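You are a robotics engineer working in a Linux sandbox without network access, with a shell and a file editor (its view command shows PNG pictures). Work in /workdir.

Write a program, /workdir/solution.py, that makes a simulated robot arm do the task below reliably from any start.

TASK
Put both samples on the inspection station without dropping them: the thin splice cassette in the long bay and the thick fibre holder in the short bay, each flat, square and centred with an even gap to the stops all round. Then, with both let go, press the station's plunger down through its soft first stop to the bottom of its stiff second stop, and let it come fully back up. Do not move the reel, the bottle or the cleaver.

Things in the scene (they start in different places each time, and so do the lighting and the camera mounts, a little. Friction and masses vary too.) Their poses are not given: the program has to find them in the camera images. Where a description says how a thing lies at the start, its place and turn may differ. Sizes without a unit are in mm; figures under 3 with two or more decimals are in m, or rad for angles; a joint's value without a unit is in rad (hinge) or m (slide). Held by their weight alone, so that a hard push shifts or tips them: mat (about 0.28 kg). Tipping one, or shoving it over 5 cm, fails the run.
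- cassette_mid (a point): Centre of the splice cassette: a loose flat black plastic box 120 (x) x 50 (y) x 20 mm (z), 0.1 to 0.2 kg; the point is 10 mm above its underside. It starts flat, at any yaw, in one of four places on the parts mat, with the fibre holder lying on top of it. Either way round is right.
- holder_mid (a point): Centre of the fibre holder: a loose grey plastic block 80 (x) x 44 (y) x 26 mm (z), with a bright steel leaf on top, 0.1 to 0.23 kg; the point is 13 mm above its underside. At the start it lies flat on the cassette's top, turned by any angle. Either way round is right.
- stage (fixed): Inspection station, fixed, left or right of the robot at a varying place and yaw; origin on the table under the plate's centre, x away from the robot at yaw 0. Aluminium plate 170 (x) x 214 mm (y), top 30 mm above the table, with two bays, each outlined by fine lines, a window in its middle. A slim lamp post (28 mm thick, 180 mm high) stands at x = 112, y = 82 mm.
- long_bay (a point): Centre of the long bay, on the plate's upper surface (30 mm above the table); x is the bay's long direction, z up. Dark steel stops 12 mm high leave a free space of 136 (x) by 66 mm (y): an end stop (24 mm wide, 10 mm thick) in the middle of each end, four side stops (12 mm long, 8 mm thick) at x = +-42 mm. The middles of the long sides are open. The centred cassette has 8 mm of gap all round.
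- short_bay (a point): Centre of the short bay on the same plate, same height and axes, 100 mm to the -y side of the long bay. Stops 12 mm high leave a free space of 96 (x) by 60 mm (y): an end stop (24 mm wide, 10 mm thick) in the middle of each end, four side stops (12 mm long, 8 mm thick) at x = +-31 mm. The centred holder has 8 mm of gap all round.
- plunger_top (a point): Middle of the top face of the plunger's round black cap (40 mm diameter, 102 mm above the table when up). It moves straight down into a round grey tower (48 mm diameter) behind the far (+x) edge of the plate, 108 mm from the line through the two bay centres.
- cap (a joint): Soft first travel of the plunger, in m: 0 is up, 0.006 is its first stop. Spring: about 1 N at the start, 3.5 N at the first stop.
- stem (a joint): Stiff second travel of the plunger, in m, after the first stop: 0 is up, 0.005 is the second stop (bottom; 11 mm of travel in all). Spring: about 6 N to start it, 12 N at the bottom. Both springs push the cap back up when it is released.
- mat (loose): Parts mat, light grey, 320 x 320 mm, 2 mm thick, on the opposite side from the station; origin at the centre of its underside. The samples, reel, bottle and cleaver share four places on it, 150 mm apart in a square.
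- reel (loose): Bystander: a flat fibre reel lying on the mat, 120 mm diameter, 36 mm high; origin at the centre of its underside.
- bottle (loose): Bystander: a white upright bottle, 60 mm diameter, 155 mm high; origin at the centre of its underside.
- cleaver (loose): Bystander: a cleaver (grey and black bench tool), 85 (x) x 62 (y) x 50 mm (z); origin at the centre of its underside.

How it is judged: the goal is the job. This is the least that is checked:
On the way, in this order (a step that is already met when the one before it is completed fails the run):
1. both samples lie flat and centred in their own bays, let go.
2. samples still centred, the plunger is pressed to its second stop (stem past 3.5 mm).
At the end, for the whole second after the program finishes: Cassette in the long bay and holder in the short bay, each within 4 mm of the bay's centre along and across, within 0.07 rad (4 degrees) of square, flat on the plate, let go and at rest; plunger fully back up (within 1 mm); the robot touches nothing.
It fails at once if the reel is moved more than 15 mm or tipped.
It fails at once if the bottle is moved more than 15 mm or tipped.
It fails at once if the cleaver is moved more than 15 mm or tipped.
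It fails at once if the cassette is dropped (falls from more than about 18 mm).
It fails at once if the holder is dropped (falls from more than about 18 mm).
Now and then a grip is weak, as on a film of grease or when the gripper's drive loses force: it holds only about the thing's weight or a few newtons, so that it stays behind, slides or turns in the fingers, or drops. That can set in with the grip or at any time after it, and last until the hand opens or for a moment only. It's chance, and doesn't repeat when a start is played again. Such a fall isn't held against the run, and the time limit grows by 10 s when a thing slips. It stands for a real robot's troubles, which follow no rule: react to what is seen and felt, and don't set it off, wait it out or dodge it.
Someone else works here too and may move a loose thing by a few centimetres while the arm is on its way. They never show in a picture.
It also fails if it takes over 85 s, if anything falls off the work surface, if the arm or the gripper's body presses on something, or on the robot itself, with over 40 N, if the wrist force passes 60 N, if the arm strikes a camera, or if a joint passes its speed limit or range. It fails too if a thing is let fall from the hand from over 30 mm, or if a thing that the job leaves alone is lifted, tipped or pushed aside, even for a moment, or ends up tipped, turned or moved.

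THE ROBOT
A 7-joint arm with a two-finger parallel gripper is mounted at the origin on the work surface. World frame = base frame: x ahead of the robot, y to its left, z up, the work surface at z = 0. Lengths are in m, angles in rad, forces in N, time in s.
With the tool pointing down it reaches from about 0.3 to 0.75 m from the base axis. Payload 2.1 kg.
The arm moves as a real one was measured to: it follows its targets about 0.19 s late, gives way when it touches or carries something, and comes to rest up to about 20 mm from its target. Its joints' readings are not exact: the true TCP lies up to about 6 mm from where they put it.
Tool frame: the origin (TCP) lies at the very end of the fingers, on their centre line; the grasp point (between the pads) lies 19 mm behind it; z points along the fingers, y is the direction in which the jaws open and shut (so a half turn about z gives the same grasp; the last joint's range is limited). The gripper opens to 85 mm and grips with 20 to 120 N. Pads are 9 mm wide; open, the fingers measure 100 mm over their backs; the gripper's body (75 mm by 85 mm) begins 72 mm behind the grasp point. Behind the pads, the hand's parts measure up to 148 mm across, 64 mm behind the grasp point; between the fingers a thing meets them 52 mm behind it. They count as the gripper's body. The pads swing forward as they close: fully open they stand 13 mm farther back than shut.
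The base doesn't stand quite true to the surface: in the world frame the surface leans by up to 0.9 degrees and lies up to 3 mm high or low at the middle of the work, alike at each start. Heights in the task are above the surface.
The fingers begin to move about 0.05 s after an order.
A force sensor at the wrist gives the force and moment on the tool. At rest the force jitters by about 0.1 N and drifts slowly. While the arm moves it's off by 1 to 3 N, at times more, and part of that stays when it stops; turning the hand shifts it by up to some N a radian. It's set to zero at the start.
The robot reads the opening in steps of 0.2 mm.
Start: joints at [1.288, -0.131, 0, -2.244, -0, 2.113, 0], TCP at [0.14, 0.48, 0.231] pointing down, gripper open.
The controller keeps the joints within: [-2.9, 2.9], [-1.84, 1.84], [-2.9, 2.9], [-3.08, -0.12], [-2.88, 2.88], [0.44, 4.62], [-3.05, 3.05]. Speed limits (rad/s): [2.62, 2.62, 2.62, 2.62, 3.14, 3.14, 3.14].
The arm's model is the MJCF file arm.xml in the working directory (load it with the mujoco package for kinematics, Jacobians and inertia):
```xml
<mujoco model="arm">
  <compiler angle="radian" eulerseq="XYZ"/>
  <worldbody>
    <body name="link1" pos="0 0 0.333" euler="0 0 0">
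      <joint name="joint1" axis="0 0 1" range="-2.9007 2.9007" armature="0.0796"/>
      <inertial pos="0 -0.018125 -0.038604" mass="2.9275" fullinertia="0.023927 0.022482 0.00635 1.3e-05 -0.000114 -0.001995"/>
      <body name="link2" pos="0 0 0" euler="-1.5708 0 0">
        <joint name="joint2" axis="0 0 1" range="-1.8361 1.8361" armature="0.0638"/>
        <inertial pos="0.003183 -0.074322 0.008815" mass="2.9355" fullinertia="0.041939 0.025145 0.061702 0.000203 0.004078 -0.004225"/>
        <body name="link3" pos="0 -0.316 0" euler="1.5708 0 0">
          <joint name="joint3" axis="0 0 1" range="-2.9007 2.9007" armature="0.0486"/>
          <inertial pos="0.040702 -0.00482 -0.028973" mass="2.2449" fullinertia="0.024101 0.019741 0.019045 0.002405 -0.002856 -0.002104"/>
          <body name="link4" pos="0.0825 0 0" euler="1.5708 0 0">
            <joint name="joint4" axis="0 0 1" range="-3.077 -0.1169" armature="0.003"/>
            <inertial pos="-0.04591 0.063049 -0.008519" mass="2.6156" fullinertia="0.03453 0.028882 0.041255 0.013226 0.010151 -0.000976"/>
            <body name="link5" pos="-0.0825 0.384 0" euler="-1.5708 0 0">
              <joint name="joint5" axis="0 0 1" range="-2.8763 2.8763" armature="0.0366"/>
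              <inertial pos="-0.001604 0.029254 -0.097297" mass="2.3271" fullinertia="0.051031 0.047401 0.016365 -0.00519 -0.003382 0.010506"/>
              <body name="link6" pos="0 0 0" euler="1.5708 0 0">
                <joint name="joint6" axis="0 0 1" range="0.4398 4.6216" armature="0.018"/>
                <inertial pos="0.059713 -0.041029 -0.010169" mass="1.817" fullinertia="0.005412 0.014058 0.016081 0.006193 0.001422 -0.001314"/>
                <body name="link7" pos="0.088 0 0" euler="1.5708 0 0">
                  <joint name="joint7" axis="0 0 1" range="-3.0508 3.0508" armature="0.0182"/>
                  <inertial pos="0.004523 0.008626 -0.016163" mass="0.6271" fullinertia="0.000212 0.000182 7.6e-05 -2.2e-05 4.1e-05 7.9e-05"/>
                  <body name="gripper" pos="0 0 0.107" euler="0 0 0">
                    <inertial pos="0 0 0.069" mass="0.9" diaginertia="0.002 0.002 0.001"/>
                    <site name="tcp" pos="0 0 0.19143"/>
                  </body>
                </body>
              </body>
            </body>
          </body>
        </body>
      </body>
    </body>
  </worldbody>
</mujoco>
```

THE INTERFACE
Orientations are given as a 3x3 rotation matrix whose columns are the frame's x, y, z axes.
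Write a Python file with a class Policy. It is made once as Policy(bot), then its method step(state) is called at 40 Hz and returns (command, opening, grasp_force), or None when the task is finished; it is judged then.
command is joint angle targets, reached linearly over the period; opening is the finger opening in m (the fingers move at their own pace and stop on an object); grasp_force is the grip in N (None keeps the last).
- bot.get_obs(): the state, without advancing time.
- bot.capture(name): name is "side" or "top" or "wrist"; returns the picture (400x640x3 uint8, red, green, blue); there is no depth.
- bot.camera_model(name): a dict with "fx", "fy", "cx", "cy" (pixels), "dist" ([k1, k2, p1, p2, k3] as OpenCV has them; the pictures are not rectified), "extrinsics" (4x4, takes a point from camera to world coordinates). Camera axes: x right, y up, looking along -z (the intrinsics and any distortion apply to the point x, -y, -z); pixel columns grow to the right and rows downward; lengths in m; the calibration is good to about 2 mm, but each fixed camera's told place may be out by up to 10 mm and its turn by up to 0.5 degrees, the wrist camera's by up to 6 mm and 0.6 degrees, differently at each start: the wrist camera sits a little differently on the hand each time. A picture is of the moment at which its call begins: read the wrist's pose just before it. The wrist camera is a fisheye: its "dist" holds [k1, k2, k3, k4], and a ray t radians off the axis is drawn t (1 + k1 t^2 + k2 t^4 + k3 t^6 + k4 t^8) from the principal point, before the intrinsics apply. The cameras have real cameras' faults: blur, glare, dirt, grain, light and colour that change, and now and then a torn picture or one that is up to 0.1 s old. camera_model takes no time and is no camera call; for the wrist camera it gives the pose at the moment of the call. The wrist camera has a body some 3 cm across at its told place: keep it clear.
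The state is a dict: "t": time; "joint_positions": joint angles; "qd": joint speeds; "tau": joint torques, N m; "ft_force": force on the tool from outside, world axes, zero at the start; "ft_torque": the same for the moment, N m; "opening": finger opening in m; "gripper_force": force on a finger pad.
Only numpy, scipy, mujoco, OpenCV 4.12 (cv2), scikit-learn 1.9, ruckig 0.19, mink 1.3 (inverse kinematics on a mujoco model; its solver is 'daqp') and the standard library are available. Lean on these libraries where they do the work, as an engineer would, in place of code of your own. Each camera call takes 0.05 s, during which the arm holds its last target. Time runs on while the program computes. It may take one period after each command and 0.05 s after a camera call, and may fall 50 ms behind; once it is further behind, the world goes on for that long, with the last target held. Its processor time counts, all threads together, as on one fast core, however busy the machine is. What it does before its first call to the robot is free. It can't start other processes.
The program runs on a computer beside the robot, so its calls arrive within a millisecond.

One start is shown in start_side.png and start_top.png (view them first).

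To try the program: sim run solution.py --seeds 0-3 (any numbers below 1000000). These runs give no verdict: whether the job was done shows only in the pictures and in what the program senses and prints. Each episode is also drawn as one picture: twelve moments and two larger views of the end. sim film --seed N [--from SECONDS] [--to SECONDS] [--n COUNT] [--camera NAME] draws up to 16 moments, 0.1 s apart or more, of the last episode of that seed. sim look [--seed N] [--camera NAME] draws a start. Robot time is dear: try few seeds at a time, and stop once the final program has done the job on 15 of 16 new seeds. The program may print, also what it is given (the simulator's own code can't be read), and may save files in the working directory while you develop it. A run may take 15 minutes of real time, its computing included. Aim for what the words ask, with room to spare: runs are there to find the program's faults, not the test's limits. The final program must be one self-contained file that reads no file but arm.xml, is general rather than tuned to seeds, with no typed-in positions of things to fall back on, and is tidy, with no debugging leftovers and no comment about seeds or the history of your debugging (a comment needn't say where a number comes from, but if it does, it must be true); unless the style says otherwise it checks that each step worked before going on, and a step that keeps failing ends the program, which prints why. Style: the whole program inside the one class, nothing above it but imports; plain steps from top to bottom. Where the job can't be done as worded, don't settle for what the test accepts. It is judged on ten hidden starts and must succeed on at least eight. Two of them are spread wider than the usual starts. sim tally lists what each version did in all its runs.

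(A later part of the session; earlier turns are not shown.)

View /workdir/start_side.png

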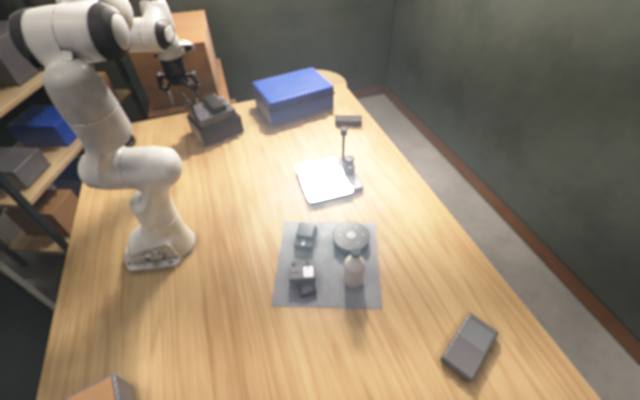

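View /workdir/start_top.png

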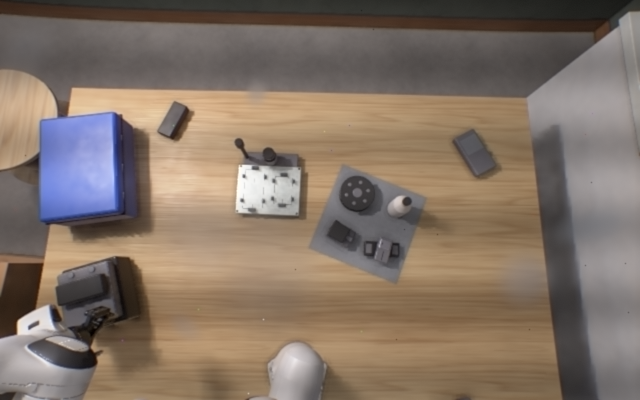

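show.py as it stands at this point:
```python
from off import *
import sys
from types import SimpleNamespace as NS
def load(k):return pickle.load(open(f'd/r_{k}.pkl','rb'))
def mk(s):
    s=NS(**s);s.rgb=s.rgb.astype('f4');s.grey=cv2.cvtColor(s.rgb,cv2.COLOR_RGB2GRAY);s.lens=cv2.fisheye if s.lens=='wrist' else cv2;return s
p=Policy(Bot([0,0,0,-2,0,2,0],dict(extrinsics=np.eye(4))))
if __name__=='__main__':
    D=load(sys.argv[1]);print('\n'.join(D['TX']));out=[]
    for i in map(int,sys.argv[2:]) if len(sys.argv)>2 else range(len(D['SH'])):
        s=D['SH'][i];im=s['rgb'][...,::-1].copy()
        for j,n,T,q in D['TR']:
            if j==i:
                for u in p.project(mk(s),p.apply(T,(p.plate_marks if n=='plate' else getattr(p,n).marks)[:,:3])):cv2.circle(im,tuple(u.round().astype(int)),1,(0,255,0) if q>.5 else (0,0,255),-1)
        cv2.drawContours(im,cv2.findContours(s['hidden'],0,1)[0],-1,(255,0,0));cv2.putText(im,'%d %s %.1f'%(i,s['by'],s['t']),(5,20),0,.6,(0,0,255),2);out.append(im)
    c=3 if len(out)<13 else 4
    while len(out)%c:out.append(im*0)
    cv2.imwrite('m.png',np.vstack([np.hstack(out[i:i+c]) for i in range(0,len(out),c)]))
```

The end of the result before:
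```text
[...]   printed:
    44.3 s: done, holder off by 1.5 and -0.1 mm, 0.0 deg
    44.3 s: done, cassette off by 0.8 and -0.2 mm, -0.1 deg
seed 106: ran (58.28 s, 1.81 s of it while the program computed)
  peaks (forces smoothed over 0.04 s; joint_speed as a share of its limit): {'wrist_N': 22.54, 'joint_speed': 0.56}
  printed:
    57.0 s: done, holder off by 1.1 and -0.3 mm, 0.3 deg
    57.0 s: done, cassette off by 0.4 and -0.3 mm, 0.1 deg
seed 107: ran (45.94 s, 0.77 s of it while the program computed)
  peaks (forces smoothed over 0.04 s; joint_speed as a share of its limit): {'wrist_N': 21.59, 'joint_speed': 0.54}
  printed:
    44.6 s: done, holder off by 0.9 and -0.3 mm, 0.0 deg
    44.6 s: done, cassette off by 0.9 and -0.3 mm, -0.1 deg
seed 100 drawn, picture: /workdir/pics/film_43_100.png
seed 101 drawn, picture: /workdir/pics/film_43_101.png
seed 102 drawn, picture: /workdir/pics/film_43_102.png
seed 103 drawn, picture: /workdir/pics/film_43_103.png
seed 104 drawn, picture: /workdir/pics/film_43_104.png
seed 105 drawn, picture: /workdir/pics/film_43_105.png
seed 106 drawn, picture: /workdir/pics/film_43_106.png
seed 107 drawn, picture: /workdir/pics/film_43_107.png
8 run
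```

```bash
cd /workdir; python - <<'E'
from show import *
for k in (8,10,12):
    print(k,[(round(l['t'],1),round(l['gripper_force']),round(l['opening']*1e3,1)) for l in load(k)['L'] if ('carry' in l['where'] or 'place' in l['where']) and l['push']<0][::30])
E
python show.py 19 | grep -E "seated|find"
```

View /workdir/pics/film_43_106.png

```text
8 [(12.8, 74, 40.6), (13.5, 74, 40.6), (14.3, 74, 40.6), (15.0, 74, 40.6), (15.8, 74, 40.6), (16.5, 74, 40.6), (17.4, 74, 40.6), (18.2, 74, 40.6), (18.9, 74, 40.6), (28.2, 74, 45.6), (29.0, 74, 45.6), (29.7, 74, 45.6), (30.5, 74, 45.6), (31.2, 31, 47.9), (32.1, 31, 47.9), (32.9, 31, 47.9), (33.6, 32, 47.9)]
10 [(12.3, 75, 40.7), (13.0, 74, 40.7), (13.8, 74, 40.7), (14.5, 74, 40.7), (15.3, 74, 40.7), (16.0, 74, 40.7), (16.9, 74, 40.7), (17.7, 74, 40.7), (26.8, 74, 46.4), (27.5, 39, 48.0), (28.3, 39, 48.0), (29.0, 39, 48.0), (29.8, 39, 48.0), (30.5, 39, 48.0), (31.3, 39, 48.0), (32.0, 39, 48.0), (32.9, 39, 48.0), (33.7, 39, 48.0), (34.4, 39, 48.0)]
12 [(13.0, 74, 40.6), (13.7, 0, 70.1), (14.5, 0, 0.0), (22.2, 74, 40.6), (22.9, 28, 42.7), (23.7, 28, 42.7), (24.4, 28, 42.7), (25.2, 28, 42.7), (25.9, 28, 42.7), (26.7, 28, 42.7), (27.4, 28, 42.7), (28.3, 28, 42.7), (29.1, 28, 42.7), (29.8, 28, 42.7), (39.8, 31, 48.0), (40.5, 30, 48.0), (41.3, 0, 59.0), (42.0, 0, 0.0), (42.8, 0, 0.0), (43.5, 0, 0.0), (44.3, 0, 0.0), (54.0, 74, 45.8), (54.8, 74, 45.8), (55.5, 74, 45.8), (56.3, 74, 45.8), (57.0, 74, 45.8), (57.8, 74, 45.8), (58.7, 74, 45.8), (59.4, 74, 45.8), (60.2, 74, 45.8)]
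8.9 #4 find search holder [576.1 240.4  48.9 110.4] tilt [ 0. -0.] q 0.90
25.2 #8 find search holder [ 469.4 -346.4   42.5 -158.1] tilt [-0.  0.] q 0.92
38.7 #13 find search cassette [562.5 234.7  25.8  33.4] tilt [-0. -0.] q 0.96
50.4    seated cassette True [ 0.7 -0.6  0.9 -0. ]
52.7    seated holder False [-4.8 -1.8 -0.   0. ]
52.7    seated cassette True [ 1.1 -0.3  0.  -0.1]
52.8    seated holder False [-4.9 -1.8 -0.   0.1]
53.0    seated holder False [-4.9 -1.9 -0.   0.1]
54.9 #21 find search holder [ 473.1 -345.2   49.2 -161.7] tilt [-0. -0.] q 0.89
64.9    seated holder True [ 0.4 -0.4 -0.6 -0.1]
67.1    seated holder True [-0.1 -0.4 -0.   0.2]
67.1    seated cassette True [ 1.1 -0.2 -0.  -0.1]
76.7    seated holder True [-0.2 -0.5 -0.   0.2]
76.7    seated cassette True [ 1.1 -0.2 -0.  -0.1]
```

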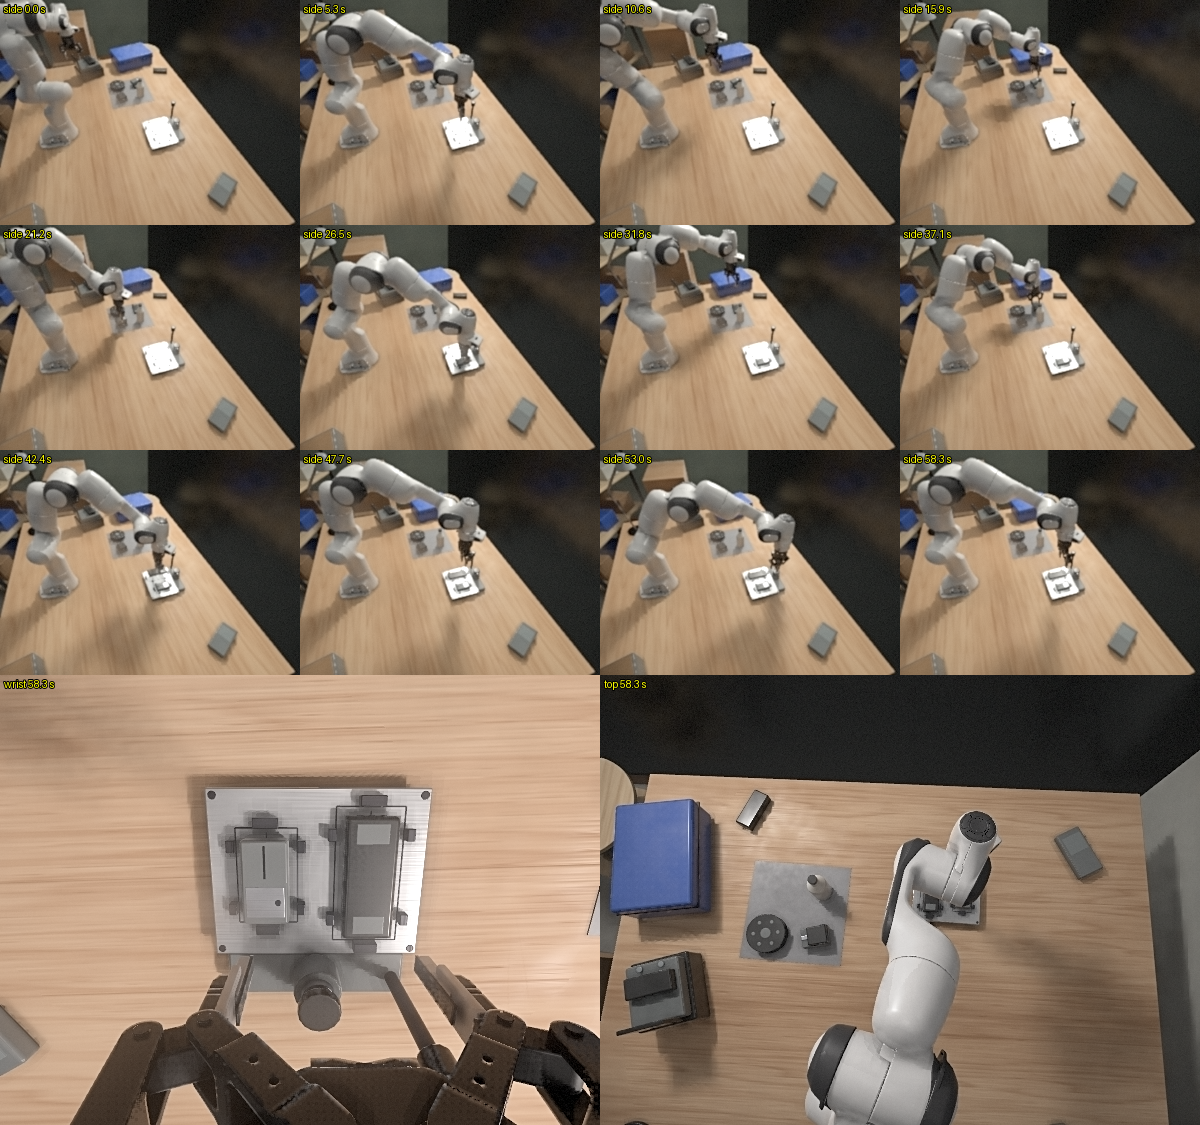

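```bash
cd /workdir; sim run solution.py --seeds 108-115 | grep -v drawn; python - <<'E'
import cv2,glob,numpy as np
I=[cv2.imread(glob.glob(f'pics/film_*_{s}.png')[0])[675:] for s in range(100,116)]
O=[np.hstack([i[90:380,170:460],i[90:380,720:1070]]) for i in I]
O+=[O[0]*0]*2
cv2.imwrite('m.png',np.vstack([np.hstack(O[i:i+3]) for i in range(0,18,3)]))
E
sim tally solution.py
```

View /workdir/m.png

```text
seed 108: ran (47.18 s, 0.85 s of it while the program computed)
  peaks (forces smoothed over 0.04 s; joint_speed as a share of its limit): {'wrist_N': 22.21, 'joint_speed': 0.55}
  printed:
    45.9 s: done, holder off by 1.0 and 0.5 mm, 0.0 deg
    45.9 s: done, cassette off by 0.9 and 0.9 mm, -0.2 deg
seed 109: ran (48.13 s, 0.66 s of it while the program computed)
  peaks (forces smoothed over 0.04 s; joint_speed as a share of its limit): {'wrist_N': 21.97, 'joint_speed': 0.54}
  printed:
    46.8 s: done, holder off by 0.9 and -0.5 mm, 0.2 deg
    46.8 s: done, cassette off by 1.2 and 0.3 mm, -0.0 deg
seed 110: ran (65.87 s, 1.02 s of it while the program computed)
  peaks (forces smoothed over 0.04 s; joint_speed as a share of its limit): {'wrist_N': 21.9, 'joint_speed': 0.56}
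  printed:
    14.6 s: the holder slipped out of the hand
    64.6 s: done, holder off by -0.0 and -0.4 mm, -0.0 deg
    64.6 s: done, cassette off by 0.6 and -0.4 mm, 0.0 deg
seed 111: ran (54.17 s, 0.64 s of it while the program computed)
  peaks (forces smoothed over 0.04 s; joint_speed as a share of its limit): {'wrist_N': 21.88, 'joint_speed': 0.56}
  printed:
    52.9 s: done, holder off by -1.0 and -0.5 mm, -0.2 deg
    52.9 s: done, cassette off by 0.6 and 0.2 mm, -0.2 deg
seed 112: ran (49.0 s, 0.7 s of it while the program computed)
  peaks (forces smoothed over 0.04 s; joint_speed as a share of its limit): {'wrist_N': 21.97, 'joint_speed': 0.56}
  printed:
    47.7 s: done, holder off by 0.2 and -0.1 mm, 0.2 deg
    47.7 s: done, cassette off by 0.6 and 0.6 mm, 0.2 deg
seed 113: ran (48.34 s, 1.24 s of it while the program computed)
  peaks (forces smoothed over 0.04 s; joint_speed as a share of its limit): {'wrist_N': 22.43, 'joint_speed': 0.56}
  printed:
    47.0 s: done, holder off by 1.7 and -0.1 mm, -0.4 deg
    47.0 s: done, cassette off by 1.0 and 0.1 mm, -0.2 deg
seed 114: ran (53.89 s, 0.97 s of it while the program computed)
  peaks (forces smoothed over 0.04 s; joint_speed as a share of its limit): {'wrist_N': 22.01, 'joint_speed': 0.54}
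  printed:
    13.9 s: the holder slipped out of the hand
    52.6 s: done, holder off by 0.6 and -0.5 mm, 0.1 deg
    52.6 s: done, cassette off by 0.5 and -0.6 mm, 0.1 deg
seed 115: ran (47.53 s, 1.05 s of it while the program computed)
  peaks (forces smoothed over 0.04 s; joint_speed as a share of its limit): {'wrist_N': 22.15, 'joint_speed': 0.56}
  printed:
    46.2 s: done, holder off by 1.0 and -0.5 mm, -0.2 deg
    46.2 s: done, cassette off by 0.8 and -0.6 mm, -0.1 deg
8 run
versions 1-4: 19 runs
version 5, dev.py: 1 runs, on seeds 3; peak wrist force 9 N, highest fall 0 mm, largest shift of a thing to be left alone 0 mm
version 6, dev.py: 6 runs, on seeds 6-11; peak wrist force 23 N, highest fall 0 mm, largest shift of a thing to be left alone 0 mm
version 7, dev12.py: 1 runs, on seeds 12; peak wrist force 22 N, highest fall 2 mm, largest shift of a thing to be left alone 0 mm
version 8, dev13.py: 1 runs, on seeds 13; peak wrist force 23 N, highest fall 54 mm, largest shift of a thing to be left alone 0 mm
version 9, dev1.py: 1 runs, on seeds 1; peak wrist force 7 N, highest fall 28 mm, largest shift of a thing to be left alone 0 mm
version 10, dev14.py: 1 runs, on seeds 14; peak wrist force 23 N, highest fall 3 mm, largest shift of a thing to be left alone 0 mm
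version 11, dev1.py: 1 runs, on seeds 1; peak wrist force 2 N, highest fall 0 mm, largest shift of a thing to be left alone 0 mm
version 12, dev14.py: 1 runs, on seeds 14; peak wrist force 2 N, highest fall 0 mm, largest shift of a thing to be left alone 0 mm
version 13, dev1.py: 1 runs, on seeds 1; peak wrist force 7 N, highest fall 18 mm, largest shift of a thing to be left alone 0 mm
version 14, dev14.py: 1 runs, on seeds 14; peak wrist force 22 N, highest fall 3 mm, largest shift of a thing to be left alone 0 mm
version 15, dev14.py: 1 runs, on seeds 14; peak wrist force 23 N, highest fall 4 mm, largest shift of a thing to be left alone 0 mm
version 16, solution.py as it stands: 16 runs, on seeds 100-115; peak wrist force 22 N, highest fall 10 mm, largest shift of a thing to be left alone 0 mm
```

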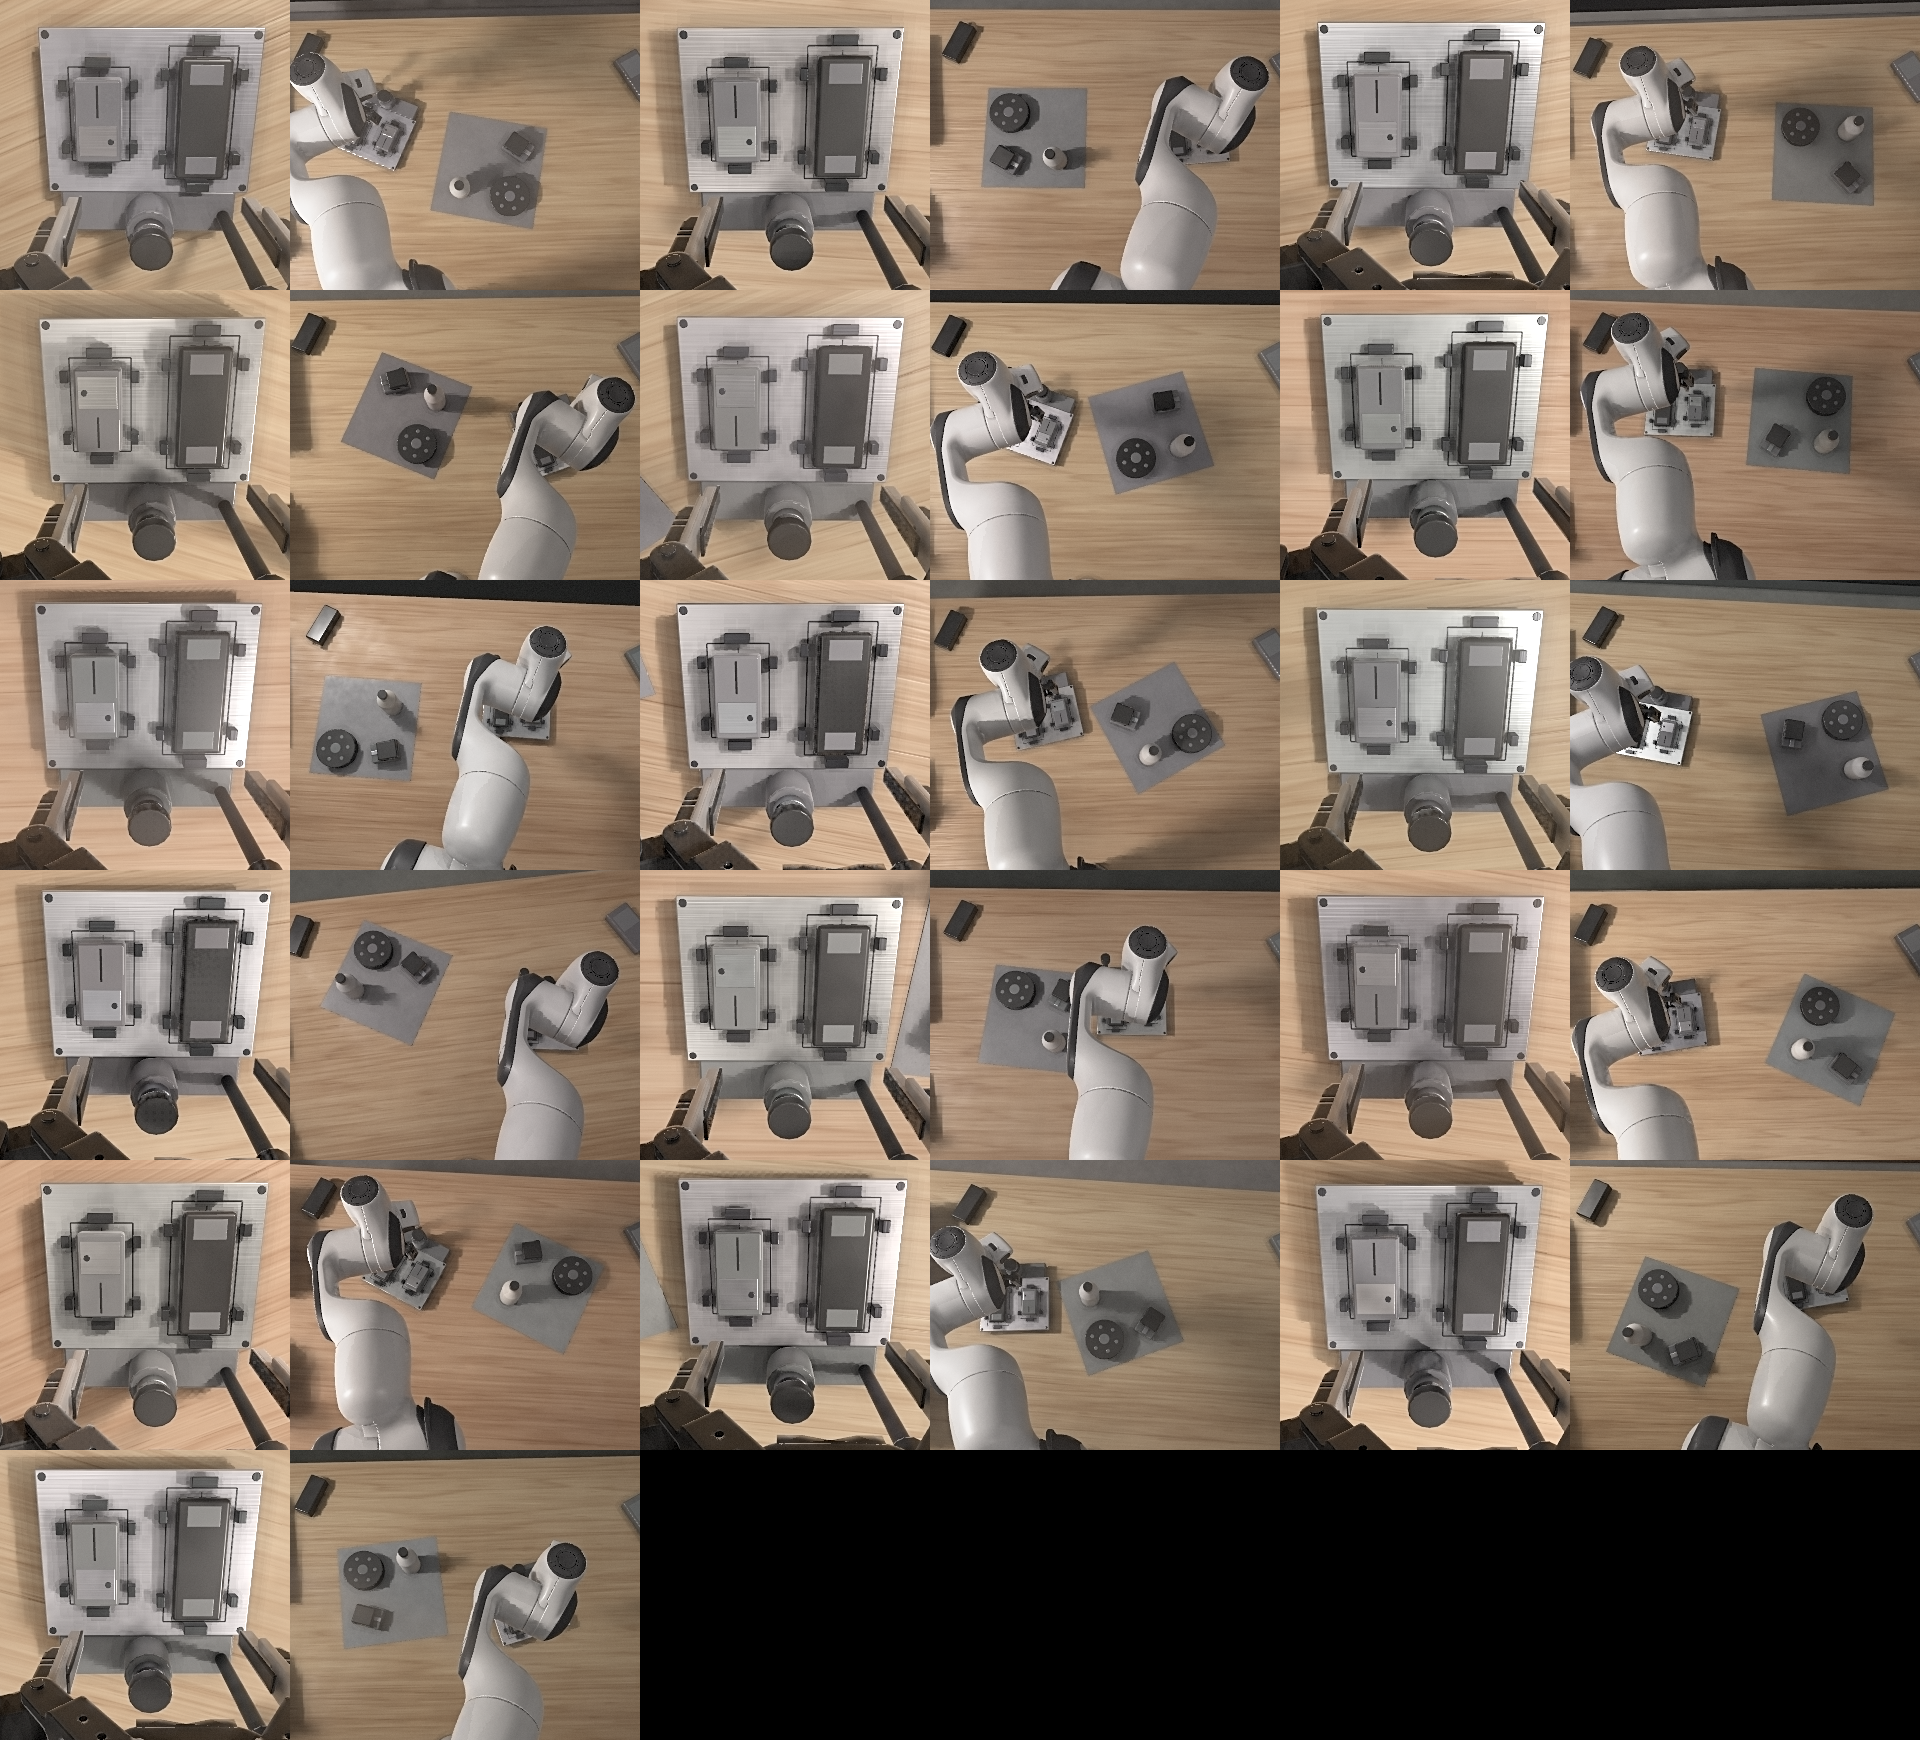

